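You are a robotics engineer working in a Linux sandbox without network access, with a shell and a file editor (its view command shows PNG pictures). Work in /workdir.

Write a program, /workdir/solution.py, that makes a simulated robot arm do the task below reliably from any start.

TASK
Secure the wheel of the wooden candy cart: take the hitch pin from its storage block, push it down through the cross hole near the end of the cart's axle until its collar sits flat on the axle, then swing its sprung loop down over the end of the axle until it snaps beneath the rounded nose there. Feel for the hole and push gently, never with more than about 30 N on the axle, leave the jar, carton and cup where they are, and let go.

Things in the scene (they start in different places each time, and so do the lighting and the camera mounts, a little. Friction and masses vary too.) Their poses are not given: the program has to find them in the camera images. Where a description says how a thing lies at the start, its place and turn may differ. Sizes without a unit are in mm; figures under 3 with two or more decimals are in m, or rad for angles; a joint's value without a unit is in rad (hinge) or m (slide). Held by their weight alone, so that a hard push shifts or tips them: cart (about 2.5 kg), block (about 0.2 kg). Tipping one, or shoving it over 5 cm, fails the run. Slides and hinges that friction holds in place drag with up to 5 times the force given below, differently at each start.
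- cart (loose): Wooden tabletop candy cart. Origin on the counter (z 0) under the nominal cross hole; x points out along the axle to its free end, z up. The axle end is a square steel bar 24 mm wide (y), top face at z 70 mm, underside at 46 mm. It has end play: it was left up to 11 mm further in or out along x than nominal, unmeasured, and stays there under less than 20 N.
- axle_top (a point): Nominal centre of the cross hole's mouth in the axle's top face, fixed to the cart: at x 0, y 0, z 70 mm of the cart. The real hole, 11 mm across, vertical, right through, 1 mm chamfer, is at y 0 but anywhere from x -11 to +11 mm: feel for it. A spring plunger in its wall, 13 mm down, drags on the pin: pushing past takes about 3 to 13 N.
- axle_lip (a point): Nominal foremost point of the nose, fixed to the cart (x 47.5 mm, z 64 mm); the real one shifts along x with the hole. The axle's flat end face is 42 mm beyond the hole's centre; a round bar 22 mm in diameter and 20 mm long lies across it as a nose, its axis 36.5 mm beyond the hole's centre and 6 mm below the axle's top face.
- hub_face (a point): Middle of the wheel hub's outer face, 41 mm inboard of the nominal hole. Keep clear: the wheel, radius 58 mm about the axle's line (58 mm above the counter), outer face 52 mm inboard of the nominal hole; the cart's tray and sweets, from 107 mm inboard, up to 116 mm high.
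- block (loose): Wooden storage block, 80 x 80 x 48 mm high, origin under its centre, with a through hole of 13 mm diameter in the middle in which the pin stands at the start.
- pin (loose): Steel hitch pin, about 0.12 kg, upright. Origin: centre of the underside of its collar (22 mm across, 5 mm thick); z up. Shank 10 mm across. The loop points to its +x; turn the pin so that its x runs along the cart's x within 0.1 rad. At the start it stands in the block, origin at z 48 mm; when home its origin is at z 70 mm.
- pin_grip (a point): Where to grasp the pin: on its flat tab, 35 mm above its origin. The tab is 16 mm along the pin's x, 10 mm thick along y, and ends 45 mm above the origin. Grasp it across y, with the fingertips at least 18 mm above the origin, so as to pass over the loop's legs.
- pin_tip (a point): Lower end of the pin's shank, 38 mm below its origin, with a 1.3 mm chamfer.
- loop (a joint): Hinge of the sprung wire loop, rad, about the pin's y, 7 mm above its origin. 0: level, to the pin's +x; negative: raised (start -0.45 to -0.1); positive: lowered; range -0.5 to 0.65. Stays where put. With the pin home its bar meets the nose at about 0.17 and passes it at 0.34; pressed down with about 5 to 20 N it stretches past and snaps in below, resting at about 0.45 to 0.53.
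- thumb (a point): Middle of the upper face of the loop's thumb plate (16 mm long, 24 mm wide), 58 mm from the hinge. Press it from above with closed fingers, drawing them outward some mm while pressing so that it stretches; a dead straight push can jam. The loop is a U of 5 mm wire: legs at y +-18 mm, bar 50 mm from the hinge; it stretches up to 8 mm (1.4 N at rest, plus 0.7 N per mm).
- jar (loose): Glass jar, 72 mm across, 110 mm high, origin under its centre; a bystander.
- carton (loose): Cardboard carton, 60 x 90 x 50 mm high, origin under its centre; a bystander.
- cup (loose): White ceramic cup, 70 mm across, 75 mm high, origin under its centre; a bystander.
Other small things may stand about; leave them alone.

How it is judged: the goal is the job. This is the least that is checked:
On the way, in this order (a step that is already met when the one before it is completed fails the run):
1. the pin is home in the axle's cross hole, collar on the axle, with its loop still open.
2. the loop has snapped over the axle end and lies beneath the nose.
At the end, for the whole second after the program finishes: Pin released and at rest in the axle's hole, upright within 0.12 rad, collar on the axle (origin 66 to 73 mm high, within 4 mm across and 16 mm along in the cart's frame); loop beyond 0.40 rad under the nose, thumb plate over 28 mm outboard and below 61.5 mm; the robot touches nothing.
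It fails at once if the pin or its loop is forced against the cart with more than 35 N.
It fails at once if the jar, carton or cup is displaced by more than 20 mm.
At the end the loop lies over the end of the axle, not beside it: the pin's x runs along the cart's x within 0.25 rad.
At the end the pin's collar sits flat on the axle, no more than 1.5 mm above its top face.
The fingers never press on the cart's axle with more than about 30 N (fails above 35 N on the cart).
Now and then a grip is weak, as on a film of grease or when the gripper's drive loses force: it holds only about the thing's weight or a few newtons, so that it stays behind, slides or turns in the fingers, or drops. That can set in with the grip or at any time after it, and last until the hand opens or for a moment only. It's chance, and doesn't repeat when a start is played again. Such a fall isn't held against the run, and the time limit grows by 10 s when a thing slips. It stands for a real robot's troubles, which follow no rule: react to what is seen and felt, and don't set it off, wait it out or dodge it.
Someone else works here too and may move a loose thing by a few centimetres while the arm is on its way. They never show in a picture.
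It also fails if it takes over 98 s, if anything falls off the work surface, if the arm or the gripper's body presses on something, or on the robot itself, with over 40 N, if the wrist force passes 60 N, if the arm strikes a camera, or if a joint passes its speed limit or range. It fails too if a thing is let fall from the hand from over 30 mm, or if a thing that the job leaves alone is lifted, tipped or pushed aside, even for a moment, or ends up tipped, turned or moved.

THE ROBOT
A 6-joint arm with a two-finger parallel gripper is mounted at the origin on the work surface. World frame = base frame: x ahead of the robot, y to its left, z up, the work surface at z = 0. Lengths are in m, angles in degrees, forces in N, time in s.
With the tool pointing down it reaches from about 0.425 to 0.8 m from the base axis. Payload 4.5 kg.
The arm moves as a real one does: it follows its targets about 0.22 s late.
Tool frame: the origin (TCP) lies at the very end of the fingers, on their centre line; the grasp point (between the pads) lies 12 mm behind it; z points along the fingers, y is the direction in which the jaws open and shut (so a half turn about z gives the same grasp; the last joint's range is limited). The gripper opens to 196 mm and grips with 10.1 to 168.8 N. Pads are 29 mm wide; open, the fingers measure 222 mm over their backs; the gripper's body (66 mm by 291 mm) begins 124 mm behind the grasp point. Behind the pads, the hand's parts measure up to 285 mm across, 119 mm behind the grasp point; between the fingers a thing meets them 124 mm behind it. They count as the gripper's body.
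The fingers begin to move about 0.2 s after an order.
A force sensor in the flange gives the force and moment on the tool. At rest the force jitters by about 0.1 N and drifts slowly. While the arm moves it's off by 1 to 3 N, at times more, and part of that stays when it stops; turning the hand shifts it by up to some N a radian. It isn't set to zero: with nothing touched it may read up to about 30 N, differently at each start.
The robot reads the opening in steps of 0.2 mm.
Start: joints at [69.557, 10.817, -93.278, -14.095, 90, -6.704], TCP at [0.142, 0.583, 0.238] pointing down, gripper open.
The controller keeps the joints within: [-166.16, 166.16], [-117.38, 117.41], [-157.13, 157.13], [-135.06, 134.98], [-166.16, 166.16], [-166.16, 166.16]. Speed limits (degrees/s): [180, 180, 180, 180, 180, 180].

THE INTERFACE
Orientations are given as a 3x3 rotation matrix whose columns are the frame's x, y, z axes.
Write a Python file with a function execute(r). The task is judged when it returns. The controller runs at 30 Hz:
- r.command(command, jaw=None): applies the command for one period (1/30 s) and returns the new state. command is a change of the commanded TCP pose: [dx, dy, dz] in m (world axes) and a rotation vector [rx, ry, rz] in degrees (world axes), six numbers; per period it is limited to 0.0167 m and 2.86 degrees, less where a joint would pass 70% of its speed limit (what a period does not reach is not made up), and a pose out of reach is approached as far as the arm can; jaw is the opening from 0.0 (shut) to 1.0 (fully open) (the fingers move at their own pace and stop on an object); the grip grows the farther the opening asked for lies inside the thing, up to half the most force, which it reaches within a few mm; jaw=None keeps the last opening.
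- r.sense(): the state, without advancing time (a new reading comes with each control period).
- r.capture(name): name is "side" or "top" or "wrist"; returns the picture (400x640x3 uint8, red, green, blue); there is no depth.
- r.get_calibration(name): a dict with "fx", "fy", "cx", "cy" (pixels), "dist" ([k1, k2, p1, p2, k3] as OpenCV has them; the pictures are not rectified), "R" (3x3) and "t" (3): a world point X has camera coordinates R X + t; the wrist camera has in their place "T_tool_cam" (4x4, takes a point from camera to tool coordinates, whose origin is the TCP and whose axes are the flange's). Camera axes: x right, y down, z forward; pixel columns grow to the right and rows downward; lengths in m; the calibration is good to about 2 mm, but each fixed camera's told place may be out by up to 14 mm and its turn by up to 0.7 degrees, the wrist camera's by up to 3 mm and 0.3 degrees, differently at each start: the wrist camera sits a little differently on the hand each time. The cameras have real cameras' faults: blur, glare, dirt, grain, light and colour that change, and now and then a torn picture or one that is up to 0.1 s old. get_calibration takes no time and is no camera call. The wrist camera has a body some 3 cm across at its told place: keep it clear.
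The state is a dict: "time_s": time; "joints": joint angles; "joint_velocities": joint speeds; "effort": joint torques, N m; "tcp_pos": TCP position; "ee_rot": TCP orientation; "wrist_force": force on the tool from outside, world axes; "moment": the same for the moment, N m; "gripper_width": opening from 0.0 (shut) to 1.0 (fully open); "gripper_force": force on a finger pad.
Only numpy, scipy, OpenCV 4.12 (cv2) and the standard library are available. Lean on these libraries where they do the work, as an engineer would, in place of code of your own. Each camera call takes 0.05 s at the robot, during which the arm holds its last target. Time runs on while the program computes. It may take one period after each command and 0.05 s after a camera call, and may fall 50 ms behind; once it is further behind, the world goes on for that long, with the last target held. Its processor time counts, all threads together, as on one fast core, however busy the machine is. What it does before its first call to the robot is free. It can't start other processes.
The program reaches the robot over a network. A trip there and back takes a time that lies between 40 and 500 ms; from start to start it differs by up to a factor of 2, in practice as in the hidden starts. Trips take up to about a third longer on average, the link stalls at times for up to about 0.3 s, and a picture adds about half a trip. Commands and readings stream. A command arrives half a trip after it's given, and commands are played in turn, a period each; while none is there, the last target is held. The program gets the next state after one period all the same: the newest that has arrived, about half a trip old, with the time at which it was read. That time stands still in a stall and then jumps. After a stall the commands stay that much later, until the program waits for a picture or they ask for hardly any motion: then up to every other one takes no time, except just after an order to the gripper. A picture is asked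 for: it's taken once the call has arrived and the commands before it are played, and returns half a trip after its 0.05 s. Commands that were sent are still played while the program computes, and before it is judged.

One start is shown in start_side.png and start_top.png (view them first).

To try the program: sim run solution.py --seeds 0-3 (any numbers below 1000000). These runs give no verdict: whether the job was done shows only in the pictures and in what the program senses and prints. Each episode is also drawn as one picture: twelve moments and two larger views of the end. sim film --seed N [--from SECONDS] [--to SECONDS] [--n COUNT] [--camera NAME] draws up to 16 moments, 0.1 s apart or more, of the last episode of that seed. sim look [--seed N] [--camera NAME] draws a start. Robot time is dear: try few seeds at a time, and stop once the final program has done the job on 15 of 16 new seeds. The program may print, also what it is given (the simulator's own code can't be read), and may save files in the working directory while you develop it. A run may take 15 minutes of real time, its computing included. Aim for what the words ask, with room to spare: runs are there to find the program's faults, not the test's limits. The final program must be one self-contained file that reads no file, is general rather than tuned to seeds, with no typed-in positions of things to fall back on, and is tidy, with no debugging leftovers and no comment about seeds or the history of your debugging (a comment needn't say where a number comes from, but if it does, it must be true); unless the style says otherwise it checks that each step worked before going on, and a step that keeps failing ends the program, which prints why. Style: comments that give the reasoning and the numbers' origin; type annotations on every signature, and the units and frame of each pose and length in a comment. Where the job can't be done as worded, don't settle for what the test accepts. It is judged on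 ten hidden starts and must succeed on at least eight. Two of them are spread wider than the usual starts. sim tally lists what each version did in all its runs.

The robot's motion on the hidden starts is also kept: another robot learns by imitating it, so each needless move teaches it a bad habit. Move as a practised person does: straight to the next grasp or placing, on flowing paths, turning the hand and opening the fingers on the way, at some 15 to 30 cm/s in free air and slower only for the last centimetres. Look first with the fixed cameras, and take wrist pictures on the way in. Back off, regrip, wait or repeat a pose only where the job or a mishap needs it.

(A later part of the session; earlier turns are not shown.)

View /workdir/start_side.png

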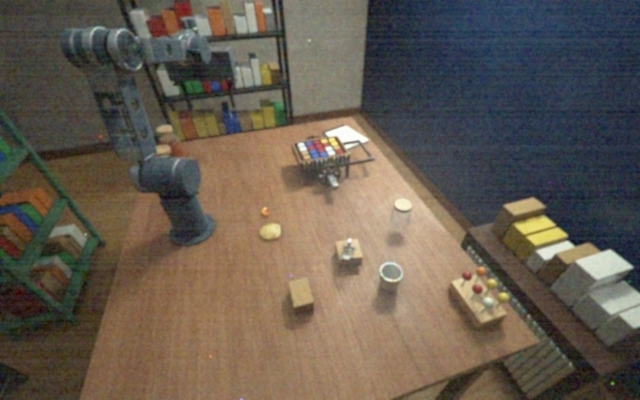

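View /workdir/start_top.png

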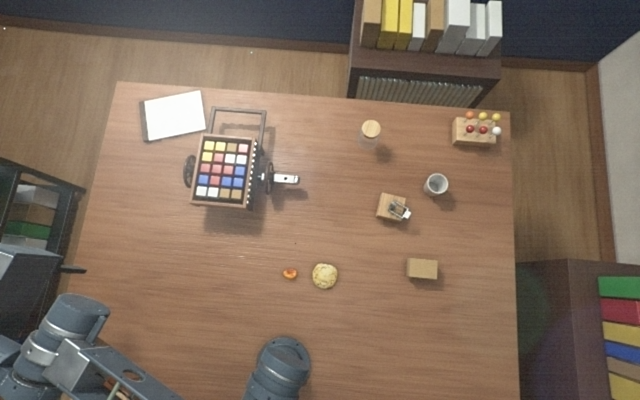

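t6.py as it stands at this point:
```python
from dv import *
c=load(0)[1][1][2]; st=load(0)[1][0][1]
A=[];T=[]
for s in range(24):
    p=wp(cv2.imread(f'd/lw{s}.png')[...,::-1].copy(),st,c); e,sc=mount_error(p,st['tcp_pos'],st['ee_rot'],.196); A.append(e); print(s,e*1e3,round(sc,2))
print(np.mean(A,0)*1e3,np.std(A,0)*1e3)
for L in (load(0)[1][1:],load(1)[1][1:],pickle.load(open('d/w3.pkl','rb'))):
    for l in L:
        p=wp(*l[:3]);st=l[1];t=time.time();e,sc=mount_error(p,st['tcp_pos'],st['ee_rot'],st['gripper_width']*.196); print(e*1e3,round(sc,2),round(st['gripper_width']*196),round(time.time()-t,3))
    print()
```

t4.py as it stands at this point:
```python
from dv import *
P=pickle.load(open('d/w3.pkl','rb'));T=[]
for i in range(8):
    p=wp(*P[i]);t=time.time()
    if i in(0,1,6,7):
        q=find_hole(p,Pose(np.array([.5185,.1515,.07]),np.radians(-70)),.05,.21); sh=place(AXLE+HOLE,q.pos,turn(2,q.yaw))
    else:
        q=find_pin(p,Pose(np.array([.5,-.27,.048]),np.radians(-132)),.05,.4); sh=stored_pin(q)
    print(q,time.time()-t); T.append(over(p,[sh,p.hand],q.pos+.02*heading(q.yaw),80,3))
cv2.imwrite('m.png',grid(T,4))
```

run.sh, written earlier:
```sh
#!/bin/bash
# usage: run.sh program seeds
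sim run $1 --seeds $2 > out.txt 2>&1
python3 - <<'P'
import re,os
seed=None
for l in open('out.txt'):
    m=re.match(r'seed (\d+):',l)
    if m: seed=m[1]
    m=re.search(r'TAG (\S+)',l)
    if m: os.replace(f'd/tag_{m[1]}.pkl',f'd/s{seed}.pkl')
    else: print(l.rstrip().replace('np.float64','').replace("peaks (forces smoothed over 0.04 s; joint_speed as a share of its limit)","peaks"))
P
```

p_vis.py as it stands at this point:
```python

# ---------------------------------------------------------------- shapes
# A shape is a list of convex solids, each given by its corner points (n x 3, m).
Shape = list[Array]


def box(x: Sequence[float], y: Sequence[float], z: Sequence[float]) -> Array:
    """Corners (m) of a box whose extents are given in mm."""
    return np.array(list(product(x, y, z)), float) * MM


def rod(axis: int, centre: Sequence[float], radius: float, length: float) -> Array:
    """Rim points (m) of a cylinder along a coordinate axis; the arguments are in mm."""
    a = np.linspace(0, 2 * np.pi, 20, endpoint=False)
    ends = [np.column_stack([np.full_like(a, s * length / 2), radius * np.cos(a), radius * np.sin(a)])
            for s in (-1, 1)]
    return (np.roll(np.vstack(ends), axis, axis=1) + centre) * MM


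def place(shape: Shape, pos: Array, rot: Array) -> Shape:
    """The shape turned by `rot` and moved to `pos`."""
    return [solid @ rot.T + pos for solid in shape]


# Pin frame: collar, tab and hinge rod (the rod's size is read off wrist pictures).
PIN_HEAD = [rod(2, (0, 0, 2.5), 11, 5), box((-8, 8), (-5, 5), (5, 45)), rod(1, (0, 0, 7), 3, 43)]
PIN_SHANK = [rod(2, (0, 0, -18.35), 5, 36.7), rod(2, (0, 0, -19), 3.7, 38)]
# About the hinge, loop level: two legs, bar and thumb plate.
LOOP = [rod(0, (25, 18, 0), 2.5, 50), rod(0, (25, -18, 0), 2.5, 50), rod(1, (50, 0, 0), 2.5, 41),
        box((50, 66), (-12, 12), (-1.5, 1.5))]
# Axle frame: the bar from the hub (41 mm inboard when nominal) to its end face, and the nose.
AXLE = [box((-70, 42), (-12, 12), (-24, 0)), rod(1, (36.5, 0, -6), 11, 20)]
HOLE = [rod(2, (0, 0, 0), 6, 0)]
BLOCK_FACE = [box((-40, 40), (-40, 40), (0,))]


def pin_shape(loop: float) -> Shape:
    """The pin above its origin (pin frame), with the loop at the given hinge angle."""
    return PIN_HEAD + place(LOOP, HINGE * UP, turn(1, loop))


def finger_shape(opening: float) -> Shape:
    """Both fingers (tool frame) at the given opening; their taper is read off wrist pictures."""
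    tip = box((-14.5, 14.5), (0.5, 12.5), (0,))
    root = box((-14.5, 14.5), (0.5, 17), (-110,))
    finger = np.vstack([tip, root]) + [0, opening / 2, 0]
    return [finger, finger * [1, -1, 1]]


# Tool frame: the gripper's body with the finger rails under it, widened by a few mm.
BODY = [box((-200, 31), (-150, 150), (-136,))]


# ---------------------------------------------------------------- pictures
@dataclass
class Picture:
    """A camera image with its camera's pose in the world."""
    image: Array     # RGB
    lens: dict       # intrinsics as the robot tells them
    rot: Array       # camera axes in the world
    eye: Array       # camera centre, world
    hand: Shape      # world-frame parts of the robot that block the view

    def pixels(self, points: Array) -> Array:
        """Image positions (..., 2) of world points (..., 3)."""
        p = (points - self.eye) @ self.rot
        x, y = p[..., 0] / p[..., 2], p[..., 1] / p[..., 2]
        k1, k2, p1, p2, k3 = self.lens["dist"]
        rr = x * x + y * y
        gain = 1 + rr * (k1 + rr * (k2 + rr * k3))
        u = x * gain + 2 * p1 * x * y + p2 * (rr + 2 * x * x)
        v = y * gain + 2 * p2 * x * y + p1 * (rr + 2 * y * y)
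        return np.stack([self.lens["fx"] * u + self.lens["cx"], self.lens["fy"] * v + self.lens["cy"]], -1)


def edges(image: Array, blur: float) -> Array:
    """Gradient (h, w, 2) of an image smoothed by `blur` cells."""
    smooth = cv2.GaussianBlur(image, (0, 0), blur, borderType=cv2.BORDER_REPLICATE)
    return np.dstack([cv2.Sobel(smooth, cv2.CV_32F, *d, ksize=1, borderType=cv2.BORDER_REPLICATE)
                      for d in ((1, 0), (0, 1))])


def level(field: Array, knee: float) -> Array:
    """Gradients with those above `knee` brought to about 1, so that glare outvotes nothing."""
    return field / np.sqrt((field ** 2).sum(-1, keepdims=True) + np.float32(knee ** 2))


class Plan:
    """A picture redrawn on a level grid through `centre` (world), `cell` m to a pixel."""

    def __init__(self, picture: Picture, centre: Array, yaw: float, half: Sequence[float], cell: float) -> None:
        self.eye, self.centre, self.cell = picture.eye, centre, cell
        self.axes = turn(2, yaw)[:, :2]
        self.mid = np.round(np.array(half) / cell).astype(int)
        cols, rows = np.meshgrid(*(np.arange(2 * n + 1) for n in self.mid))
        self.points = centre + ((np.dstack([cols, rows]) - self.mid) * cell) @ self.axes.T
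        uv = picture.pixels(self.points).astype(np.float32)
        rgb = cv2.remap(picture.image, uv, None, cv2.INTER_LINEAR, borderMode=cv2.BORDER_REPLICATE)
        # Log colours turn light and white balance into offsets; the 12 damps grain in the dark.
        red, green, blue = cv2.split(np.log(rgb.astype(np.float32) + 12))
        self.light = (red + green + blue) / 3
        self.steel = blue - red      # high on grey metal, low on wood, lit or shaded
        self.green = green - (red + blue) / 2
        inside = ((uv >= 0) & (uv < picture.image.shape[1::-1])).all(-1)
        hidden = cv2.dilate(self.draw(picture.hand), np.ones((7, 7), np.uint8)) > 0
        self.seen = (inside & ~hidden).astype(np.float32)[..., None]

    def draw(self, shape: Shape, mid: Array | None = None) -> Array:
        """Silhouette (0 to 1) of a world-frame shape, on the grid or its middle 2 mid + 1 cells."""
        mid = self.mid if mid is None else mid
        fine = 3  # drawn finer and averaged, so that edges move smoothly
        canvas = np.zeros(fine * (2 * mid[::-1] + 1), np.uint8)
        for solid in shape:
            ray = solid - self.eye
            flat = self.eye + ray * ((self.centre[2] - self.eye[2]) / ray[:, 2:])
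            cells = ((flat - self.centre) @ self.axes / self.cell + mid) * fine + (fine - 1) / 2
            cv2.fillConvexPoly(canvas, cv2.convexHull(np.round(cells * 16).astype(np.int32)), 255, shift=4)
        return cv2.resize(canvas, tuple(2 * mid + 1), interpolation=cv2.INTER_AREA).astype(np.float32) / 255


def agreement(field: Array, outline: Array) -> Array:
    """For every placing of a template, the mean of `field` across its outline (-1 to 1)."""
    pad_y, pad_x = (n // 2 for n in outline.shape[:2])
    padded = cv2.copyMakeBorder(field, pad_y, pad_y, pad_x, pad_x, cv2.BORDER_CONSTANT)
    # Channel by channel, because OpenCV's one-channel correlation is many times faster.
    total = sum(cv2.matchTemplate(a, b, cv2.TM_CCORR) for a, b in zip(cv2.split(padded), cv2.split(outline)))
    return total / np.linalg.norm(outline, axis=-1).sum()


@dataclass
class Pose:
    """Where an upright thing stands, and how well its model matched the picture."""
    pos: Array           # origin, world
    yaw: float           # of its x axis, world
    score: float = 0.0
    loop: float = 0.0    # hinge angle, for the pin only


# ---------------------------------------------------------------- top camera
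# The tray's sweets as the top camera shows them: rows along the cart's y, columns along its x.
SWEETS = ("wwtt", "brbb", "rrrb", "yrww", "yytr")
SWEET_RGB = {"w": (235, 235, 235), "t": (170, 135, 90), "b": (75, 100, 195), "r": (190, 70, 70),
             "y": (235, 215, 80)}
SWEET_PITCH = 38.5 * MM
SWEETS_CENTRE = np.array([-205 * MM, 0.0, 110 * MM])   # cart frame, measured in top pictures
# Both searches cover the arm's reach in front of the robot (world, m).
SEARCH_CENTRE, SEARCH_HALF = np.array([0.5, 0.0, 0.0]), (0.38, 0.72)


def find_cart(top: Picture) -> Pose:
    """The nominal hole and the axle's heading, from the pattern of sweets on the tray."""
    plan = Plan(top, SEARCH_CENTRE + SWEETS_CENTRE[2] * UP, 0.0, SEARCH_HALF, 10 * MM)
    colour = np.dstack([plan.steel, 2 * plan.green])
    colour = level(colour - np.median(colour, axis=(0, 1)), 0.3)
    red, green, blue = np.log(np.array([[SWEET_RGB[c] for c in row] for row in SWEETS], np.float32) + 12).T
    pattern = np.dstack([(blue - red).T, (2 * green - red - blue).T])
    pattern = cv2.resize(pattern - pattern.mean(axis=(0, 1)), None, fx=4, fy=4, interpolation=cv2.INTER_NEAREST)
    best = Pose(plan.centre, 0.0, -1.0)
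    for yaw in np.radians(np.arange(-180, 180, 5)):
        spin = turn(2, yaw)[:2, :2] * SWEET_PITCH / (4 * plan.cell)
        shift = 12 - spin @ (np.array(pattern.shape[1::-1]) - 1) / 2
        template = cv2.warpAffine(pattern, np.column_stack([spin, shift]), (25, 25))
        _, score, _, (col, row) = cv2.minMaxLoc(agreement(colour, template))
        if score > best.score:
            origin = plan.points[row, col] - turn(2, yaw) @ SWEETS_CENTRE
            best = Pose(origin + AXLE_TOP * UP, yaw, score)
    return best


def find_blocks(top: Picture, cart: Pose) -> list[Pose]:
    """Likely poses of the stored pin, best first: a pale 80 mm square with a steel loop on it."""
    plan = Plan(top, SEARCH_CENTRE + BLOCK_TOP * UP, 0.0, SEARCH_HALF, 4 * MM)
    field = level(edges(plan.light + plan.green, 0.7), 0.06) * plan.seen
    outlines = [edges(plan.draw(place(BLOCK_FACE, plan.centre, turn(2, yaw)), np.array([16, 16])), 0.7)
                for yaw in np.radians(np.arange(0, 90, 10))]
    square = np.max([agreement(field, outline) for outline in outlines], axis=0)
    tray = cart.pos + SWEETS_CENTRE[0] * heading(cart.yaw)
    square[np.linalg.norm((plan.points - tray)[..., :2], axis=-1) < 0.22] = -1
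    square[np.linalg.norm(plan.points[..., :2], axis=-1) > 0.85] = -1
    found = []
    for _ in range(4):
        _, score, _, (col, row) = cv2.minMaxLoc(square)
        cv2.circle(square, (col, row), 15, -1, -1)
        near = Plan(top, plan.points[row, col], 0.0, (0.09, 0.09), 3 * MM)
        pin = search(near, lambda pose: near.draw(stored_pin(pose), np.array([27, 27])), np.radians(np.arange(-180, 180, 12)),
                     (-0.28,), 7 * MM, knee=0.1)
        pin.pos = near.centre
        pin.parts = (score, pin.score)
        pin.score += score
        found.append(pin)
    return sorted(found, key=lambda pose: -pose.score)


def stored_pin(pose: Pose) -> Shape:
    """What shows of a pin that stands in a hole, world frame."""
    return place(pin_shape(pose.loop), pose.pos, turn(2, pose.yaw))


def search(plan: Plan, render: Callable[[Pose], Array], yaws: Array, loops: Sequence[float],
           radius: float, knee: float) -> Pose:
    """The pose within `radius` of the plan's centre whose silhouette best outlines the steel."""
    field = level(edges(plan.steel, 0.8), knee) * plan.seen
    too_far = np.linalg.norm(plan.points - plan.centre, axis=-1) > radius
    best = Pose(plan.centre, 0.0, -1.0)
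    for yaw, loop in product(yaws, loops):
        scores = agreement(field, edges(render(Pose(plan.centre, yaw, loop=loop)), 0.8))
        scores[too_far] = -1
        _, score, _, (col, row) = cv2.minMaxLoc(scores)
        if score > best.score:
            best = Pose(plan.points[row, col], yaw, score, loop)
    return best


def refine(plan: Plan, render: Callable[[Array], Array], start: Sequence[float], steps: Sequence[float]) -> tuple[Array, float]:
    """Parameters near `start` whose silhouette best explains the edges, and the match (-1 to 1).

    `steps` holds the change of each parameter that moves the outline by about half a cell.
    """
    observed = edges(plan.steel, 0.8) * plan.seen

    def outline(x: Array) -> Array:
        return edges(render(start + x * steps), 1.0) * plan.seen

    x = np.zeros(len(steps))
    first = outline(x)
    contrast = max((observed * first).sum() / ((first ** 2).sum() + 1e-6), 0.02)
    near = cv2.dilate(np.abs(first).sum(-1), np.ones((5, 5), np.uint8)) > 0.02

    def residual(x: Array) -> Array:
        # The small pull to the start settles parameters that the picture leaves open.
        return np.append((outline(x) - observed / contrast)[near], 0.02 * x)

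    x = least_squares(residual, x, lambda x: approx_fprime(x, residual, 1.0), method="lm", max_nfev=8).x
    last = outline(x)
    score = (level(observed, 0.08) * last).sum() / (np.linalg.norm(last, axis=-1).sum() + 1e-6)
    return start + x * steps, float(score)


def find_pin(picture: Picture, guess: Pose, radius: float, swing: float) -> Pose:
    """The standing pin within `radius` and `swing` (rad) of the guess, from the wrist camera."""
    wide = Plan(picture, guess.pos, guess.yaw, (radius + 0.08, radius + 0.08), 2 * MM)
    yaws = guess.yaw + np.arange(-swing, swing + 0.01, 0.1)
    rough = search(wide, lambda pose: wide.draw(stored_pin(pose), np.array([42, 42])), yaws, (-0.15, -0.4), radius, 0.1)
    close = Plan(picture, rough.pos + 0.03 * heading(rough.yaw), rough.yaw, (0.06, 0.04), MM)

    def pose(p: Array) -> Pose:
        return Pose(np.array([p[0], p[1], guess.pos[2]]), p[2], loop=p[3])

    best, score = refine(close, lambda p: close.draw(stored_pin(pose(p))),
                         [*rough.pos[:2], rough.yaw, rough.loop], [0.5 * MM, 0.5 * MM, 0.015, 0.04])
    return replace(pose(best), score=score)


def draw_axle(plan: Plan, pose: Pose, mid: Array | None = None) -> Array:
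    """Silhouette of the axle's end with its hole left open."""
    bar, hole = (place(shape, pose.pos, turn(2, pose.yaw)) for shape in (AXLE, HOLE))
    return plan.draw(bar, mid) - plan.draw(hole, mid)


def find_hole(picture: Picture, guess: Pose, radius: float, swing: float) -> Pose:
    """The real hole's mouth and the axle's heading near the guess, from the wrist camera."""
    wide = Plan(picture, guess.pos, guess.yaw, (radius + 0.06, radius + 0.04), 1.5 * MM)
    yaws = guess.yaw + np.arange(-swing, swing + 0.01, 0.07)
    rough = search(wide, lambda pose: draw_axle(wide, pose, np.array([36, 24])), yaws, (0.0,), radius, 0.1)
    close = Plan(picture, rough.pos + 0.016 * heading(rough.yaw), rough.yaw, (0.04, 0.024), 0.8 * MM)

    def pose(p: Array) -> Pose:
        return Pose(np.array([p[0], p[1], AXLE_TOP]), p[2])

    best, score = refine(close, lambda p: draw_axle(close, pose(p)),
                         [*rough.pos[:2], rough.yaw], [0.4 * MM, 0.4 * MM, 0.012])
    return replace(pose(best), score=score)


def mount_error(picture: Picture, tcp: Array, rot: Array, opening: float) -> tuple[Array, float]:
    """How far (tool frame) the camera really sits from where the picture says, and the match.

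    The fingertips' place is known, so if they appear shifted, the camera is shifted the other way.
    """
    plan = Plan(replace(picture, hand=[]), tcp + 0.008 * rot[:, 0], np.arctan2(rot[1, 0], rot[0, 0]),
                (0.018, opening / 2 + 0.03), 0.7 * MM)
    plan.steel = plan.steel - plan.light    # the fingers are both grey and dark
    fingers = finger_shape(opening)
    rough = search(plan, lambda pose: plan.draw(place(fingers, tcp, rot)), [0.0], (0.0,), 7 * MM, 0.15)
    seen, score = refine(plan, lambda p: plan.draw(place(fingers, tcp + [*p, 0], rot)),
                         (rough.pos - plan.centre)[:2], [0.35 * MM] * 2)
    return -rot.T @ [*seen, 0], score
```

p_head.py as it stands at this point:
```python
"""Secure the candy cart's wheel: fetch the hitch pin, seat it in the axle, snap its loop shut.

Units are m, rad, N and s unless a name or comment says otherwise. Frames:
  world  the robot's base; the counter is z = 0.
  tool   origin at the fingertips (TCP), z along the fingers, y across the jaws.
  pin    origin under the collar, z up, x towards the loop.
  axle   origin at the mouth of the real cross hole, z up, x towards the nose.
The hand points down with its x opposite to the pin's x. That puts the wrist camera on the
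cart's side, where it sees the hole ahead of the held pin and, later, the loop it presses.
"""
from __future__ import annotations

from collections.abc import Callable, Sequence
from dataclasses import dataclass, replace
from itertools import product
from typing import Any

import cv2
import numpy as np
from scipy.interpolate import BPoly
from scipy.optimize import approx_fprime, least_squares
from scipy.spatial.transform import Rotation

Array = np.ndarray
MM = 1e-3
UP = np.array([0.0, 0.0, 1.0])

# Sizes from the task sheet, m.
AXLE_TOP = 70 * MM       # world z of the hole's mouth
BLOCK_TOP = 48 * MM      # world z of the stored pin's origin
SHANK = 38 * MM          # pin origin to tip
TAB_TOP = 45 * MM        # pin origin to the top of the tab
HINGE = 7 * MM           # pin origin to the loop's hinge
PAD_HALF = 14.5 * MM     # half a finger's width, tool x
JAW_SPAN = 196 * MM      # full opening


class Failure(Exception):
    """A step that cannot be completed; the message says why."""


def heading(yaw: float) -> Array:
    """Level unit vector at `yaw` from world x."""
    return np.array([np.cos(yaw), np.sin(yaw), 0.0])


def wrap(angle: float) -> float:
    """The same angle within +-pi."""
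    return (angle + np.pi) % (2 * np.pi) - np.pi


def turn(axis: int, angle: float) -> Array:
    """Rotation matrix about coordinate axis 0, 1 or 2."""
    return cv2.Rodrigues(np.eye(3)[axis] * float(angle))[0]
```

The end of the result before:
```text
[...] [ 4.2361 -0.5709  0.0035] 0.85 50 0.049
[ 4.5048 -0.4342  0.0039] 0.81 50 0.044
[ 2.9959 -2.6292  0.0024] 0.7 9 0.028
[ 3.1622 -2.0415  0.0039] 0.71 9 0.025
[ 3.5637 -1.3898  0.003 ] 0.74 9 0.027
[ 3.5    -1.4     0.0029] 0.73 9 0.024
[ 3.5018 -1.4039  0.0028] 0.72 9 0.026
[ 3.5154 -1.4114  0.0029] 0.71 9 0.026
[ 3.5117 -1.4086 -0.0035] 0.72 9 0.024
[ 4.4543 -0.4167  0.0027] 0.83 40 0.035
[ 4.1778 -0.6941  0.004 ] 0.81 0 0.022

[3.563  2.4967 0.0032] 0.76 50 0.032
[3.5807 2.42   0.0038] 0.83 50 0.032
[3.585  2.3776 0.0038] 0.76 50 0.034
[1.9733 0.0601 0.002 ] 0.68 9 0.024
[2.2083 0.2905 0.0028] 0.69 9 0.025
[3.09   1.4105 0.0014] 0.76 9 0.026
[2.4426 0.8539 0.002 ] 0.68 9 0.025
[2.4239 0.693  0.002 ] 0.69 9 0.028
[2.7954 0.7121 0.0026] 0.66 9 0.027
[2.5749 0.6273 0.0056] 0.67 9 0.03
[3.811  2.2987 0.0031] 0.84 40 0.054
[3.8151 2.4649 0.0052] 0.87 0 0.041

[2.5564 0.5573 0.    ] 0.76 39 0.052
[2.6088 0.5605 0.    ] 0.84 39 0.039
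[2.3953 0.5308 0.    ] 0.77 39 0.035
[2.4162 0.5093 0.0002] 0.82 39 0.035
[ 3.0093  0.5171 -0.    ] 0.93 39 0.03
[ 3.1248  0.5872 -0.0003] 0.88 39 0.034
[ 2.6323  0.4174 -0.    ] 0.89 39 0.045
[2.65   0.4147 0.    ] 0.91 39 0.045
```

```bash
cd /workdir; python3 - <<'E'
s=open('p_vis.py').read()
s=s.replace("tip = box((-14.5, 14.5), (0.5, 12.5)","tip = box((-12.4, 12.4), (0.5, 12.5)").replace("box((-14.5, 14.5), (0.5, 17)","box((-12.4, 12.4), (0.5, 17)")
s=s.replace("fine = 3 ","fine = 5 ")
a=s.index("    x = np.zeros(len(steps))"); b=s.index("def find_pin")
s=s[:a]+'''    # Gauss-Newton with differences a whole step wide: a drawing changes in small jumps, which
    # stall the line searches of library optimisers.
    x, unit = np.zeros(len(steps)), np.eye(len(steps))
    for _ in range(4):
        model = outline(x).ravel()
        contrast = max(observed.ravel() @ model / (model @ model + 1e-6), 0.02)
        slope = np.array([(outline(x + d) - outline(x - d)).ravel() / 2 for d in unit])
        # The slight pull towards the start settles parameters that the picture leaves open.
        change = np.linalg.solve(slope @ slope.T + 0.002 * unit, slope @ (observed.ravel() / contrast - model) - 0.002 * x)
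        x += np.clip(change, -2, 2)
        if np.abs(change).max() < 0.2:
            break
    return start + x * steps, match(observed, outline(x))


def match(observed: Array, outline: Array) -> float:
    """The share (-1 to 1) of a model's outline that the observed edges bear out."""
    return float((level(observed, 0.08) * outline).sum() / (np.linalg.norm(outline, axis=-1).sum() + 1e-6))


'''+s[b:]
open('p_vis.py','w').write(s)
s=open('p_head.py').read().replace("from scipy.optimize import approx_fprime, least_squares\n","");open('p_head.py','w').write(s)
E
cat p_head.py p_vis.py p_arm.py > vis.py; python3 t6.py | tail -38; python3 t4.py
cat > p_exp.py <<'E'
GRIP=0.023
def execute(r):
    a=Arm(r); top=a.look_down(); cart=find_cart(top); pin=find_blocks(top,cart)[0]; print(cart,pin,r.sense()['time_s'])
    goal=pin.pos+0.085*UP; mid=(a.pos+goal)/2; mid[:2]*=0.52/np.linalg.norm(mid[:2]); mid[2]=.23
    a.glide([mid,goal+.06*UP,goal],hand_for(pin.yaw),.3,opening=.06); a.settle()
    p=a.look(); e,sc=mount_error(p,a.state['tcp_pos'],a.state['ee_rot'],a.opening); a.camera_shift+=e; p.eye=p.eye+a.state['ee_rot']@e; print('mount',e*1e3,sc)
    pin=find_pin(p,pin,.055,.4); print(pin)
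    a.glide([pin.pos+.07*UP,pin.pos+.06*UP,pin.pos+GRIP*UP],hand_for(pin.yaw),.1); a.settle()
    pin=find_pin(a.look(),pin,.01,.1); print(pin)
    off=a.state['ee_rot'].T@(pin.pos-a.state['tcp_pos']); print('off',off*1e3); off[1]=0
    a.hold(.6,0.); 
    a.glide([a.pos+.05*UP],speed=.15,end_speed=.15)
    goal=cart.pos+.07*heading(cart.yaw)+.11*UP
    a.glide([a.pos+.11*UP,goal+.02*UP,goal],hand_for(cart.yaw)); a.settle()
    print('width',a.opening,a.state['time_s'])
    h=find_hole(a.look(),cart,.055,.21); print(h)
    if a.opening<.006: return
    R=hand_for(h.yaw); seat=h.pos-R@off
    a.glide([seat+.075*UP,seat+.06*UP,seat+.043*UP],R,.15); a.settle(); a.zero=np.mean([ (a.hold(PERIOD),a.state['wrist_force'])[1] for i in range(3)],0)
    t0=a.state['time_s']; n=0;looked=False
    while a.state['time_s']<t0+12 and n<4:
        F=a.force; left=a.state['tcp_pos'][2]-seat[2]; depth=SHANK-left
        lim=9 if depth<.004 else 20
        cap=.006 if depth<.003 else np.clip(left*1.5,.004,.010)
        v=min(cap,(lim-F[2])*.001); side=F*[1,1,0]; m=np.linalg.norm(side); side*=max(m-.7,0)/(m+1e-9)
        a.step(a.pos+(side*.0006-v*UP)*PERIOD); n=n+1 if F[2]>18 else 0
        if depth>.005 and not looked: looked=True; a.look()
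        if left<-.016: break
    true=a.state['tcp_pos']+a.state['ee_rot']@off
    print('seat',a.state['time_s']-t0,a.force,'err',turn(2,h.yaw).T@(true-h.pos)*1e3)
    if left>.02: return
    a.glide([a.state['tcp_pos']],opening=.03); a.hold(.3,.03)
    X=heading(h.yaw); at=lambda x,z: h.pos+(x*MM+PAD_HALF)*X+(z*MM-AXLE_TOP)*UP
    a.glide([a.pos+.035*UP,at(20,125)],speed=.15,end_speed=.12)
    a.glide([at(53,128),at(53,113)],speed=.15,opening=0.); a.settle(); a.look(); a.zero=a.state['wrist_force']
    a.glide([at(53,76)],speed=.06,end_speed=.015)
    z=76
    while z>47 and a.force[2]<24:
        z-=min(15,(24-a.force[2])*1.2+1)*PERIOD; a.step(at(np.interp(z,[47,57,70],[55,57,53]),z))
    a.hold(.3); print('press',z,a.force,a.state['time_s'])
    a.glide([at(60,70),at(60,115)],speed=.15); a.settle(); a.look()
E
cat p_head.py p_vis.py p_arm.py p_exp.py p_log.py > exp.py; ./run.sh exp.py 0,2,4,5
```

```text
22 [ 0.3031 -0.8316 -0.0002] 0.96
23 [ 0.9153 -0.239  -0.0008] 0.78
[ 0.0892  0.0421 -0.0001] [1.1376 1.1458 0.001 ]
[ 2.0261 -0.5514  0.0017] 0.84 50 0.031
[ 2.172  -0.4439  0.0017] 0.85 50 0.027
[ 2.2777 -0.4455  0.0019] 0.82 50 0.028
[ 1.3637 -2.0438  0.001 ] 0.72 9 0.018
[ 1.5734 -1.3348  0.0021] 0.7 9 0.02
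[ 1.695  -1.0263  0.0013] 0.75 9 0.022
[ 1.5166 -1.2226  0.0011] 0.72 9 0.021
[ 1.3456 -1.3824  0.0008] 0.72 9 0.018
[ 1.4248 -1.3895  0.0009] 0.71 9 0.018
[ 1.5251 -1.3481 -0.0052] 0.72 9 0.02
[ 2.2155 -0.3557  0.0014] 0.83 40 0.03
[ 2.1411 -0.4177  0.0021] 0.82 0 0.022

[1.3866 2.4981 0.0015] 0.76 50 0.03
[1.5646 2.4942 0.0023] 0.83 50 0.028
[1.5156 2.4156 0.0021] 0.76 50 0.029
[-0.0743  0.2417 -0.0001] 0.68 9 0.019
[0.3105 0.5623 0.0003] 0.69 9 0.022
[0.7035 1.3776 0.0007] 0.76 9 0.018
[0.5468 1.1525 0.0007] 0.67 9 0.022
[0.3447 0.9061 0.0005] 0.69 9 0.023
[0.3045 0.7775 0.0005] 0.65 9 0.02
[0.175  0.5297 0.0037] 0.67 9 0.022
[1.657  2.3705 0.0009] 0.84 40 0.028
[1.3114 2.5379 0.0023] 0.88 0 0.021

[0.4074 0.5502 0.    ] 0.76 39 0.024
[0.4423 0.607  0.0002] 0.84 39 0.025
[ 0.3537  0.5146 -0.    ] 0.77 39 0.026
[0.3764 0.5304 0.0002] 0.82 39 0.026
[0.5762 0.4487 0.    ] 0.93 39 0.027
[ 0.6719  0.5052 -0.0003] 0.88 39 0.026
[0.585  0.4231 0.    ] 0.89 39 0.023
[ 0.7182  0.3871 -0.0001] 0.9 39 0.027

Pose(pos=array([0.5177, 0.161 , 0.07  ]), yaw=np.float64(-1.212403955251918), score=0.831102728843689, loop=0.0) 0.045903682708740234
Pose(pos=array([0.5048, 0.1824, 0.07  ]), yaw=np.float64(-1.2109218579216625), score=0.8373602628707886, loop=0.0) 0.0386199951171875
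Pose(pos=array([ 0.504 , -0.2578,  0.048 ]), yaw=np.float64(-2.2004389956120463), score=0.8114111423492432, loop=np.float64(-0.3350344227152818)) 0.08497881889343262
Pose(pos=array([ 0.5041, -0.2576,  0.048 ]), yaw=np.float64(-2.203143552289818), score=0.8123295307159424, loop=np.float64(-0.282310744956378)) 0.08344507217407227
Pose(pos=array([ 0.5062, -0.2566,  0.048 ]), yaw=np.float64(-2.2016414008662655), score=0.781160295009613, loop=np.float64(-0.3498336380865614)) 0.0653066635131836
Pose(pos=array([ 0.5059, -0.2565,  0.048 ]), yaw=np.float64(-2.2012509642633145), score=0.7905310392379761, loop=np.float64(-0.3507610663061537)) 0.07361531257629395
Pose(pos=array([0.5056, 0.1843, 0.07  ]), yaw=np.float64(-1.1946811187117956), score=0.6895869374275208, loop=0.0) 0.0421290397644043
Pose(pos=array([0.5054, 0.1839, 0.07  ]), yaw=np.float64(-1.1901621267401308), score=0.6372572183609009, loop=0.0) 0.03792405128479004
seed 0: ran (23.43 s, 0.22 s of it while the program computed)
  peaks: {'wrist_N': 31.14, 'joint_speed': 0.2}
  printed:
    Pose(pos=array([0.48 , 0.115, 0.07 ]), yaw=(-1.5707963267948966), score=0.6640458703041077, loop=0.0) Pose(pos=array([ 0.6  , -0.132,  0.048]), yaw=(-1.8849555921538759), score=1.3309625685214996, loop=-0.28) 0.2583
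    mount [ 1.864  -0.5372  0.0013] 0.8161364197731018
    Pose(pos=array([ 0.5893, -0.1349,  0.048 ]), yaw=(-1.8602874373915133), score=0.6957703232765198, loop=(-0.19997995983857936))
    Pose(pos=array([ 0.5896, -0.1347,  0.048 ]), yaw=(-1.8517912216290664), score=0.7032018303871155, loop=(-0.17847614703480813))
    off [ 0.0829  0.145  23.639 ]
    width 0.009461862595419847 8.2667
    Pose(pos=array([0.4639, 0.1068, 0.07  ]), yaw=(-1.5818836186974317), score=0.8207429647445679, loop=0.0)
    seat 6.316700000000001 [-14.449    0.3586  26.5883] err [ 2.4218  1.9498 -0.787 ]
    press 47.0 [ 0.1727 -0.6991  2.5749] 20.7833
seed 2: ran (23.07 s, 0.21 s of it while the program computed)
  peaks: {'wrist_N': 28.54, 'joint_speed': 0.26}; upsets: ['cart was moved 19 mm at 7.6 s']
  printed:
    Pose(pos=array([0.52 , 0.085, 0.07 ]), yaw=(-1.5707963267948966), score=0.6080855131149292, loop=0.0) Pose(pos=array([ 0.468, -0.1  ,  0.048]), yaw=(-2.0943951023931953), score=1.1901637613773346, loop=-0.28) 0.275
    mount [ 1.8065 -0.4393  0.0014] 0.895290732383728
    Pose(pos=array([ 0.4532, -0.1061,  0.048 ]), yaw=(-2.1198797479528317), score=0.4547075033187866, loop=(-0.07433154488738125))
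    Pose(pos=array([ 0.4527, -0.1057,  0.048 ]), yaw=(-2.1135225329626866), score=0.7689474821090698, loop=(-0.033102031112303226))
    off [-0.0876 -0.7677 23.5464]
    width 0.009461862595419847 7.925
    Pose(pos=array([0.5253, 0.0643, 0.07  ]), yaw=(-1.5481791241444638), score=0.767210066318512, loop=0.0)
    seat 6.275 [-12.9028   2.0301  24.6271] err [ 1.2816  0.6342 -0.85  ]
    press 47.0 [-0.5191 -1.1353  2.0842] 20.3917
seed 4: ran (27.59 s, 0.2 s of it while the program computed)
  peaks: {'wrist_N': 29.87, 'joint_speed': 0.23}
  printed:
    Pose(pos=array([0.62 , 0.075, 0.07 ]), yaw=(-1.5707963267948966), score=0.7513511776924133, loop=0.0) Pose(pos=array([ 0.476, -0.292,  0.048]), yaw=(-1.8849555921538759), score=1.1338351666927338, loop=-0.28) 0.2667
    mount [-0.4857  0.2396 -0.0002] 0.8719809055328369
    Pose(pos=array([ 0.4898, -0.2992,  0.048 ]), yaw=(-2.0102931049667334), score=0.7704569101333618, loop=(-0.2791016157539151))
    Pose(pos=array([ 0.4899, -0.2985,  0.048 ]), yaw=(-2.011524206804907), score=0.6933841705322266, loop=(-0.24090561348464418))
    off [ 0.5301 -0.3585 23.6293]
    width 0.009461862595419847 9.1417
    Pose(pos=array([0.6345, 0.0717, 0.07  ]), yaw=(-1.5336239698460647), score=0.8303812742233276, loop=0.0)
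    seat 9.508299999999998 [-10.8577  -0.2384  23.8979] err [  0.1004   0.9599 -12.8787]
    press 47.0 [-0.3458 -0.9256  1.4828] 24.95
seed 5: ran (24.67 s, 0.21 s of it while the program computed)
  peaks: {'wrist_N': 27.57, 'joint_speed': 0.23}
  printed:
    Pose(pos=array([0.5656, 0.0381, 0.07  ]), yaw=(-1.3962634015954636), score=0.6620461940765381, loop=0.0) Pose(pos=array([ 0.492, -0.348,  0.048]), yaw=(-2.303834612632515), score=1.2466456890106201, loop=-0.28) 0.3
    mount [-2.4459 -0.6344 -0.0024] 0.9040176272392273
    Pose(pos=array([ 0.4967, -0.3523,  0.048 ]), yaw=(-2.438621666405365), score=0.8015611171722412, loop=(-0.2690878784351291))
    Pose(pos=array([ 0.4967, -0.352 ,  0.048 ]), yaw=(-2.4527071331913204), score=0.7579736709594727, loop=(-0.13128729868078381))
    off [ 0.0591 -0.2827 23.6502]
    width 0.009461862595419847 9.3083
    Pose(pos=array([0.561 , 0.0317, 0.07  ]), yaw=(-1.4094029337598233), score=0.8068245649337769, loop=0.0)
    seat 6.358300000000002 [-13.2738   1.4686  23.5467] err [ 2.2163  0.3134 -0.6837]
    press 47.0 [-0.0801 -0.3438  2.4514] 21.9917
seed 0 drawn, picture: /workdir/pics/film_32_0.png
seed 2 drawn, picture: /workdir/pics/film_32_2.png
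seed 4 drawn, picture: /workdir/pics/film_32_4.png
seed 5 drawn, picture: /workdir/pics/film_32_5.png
4 run
```

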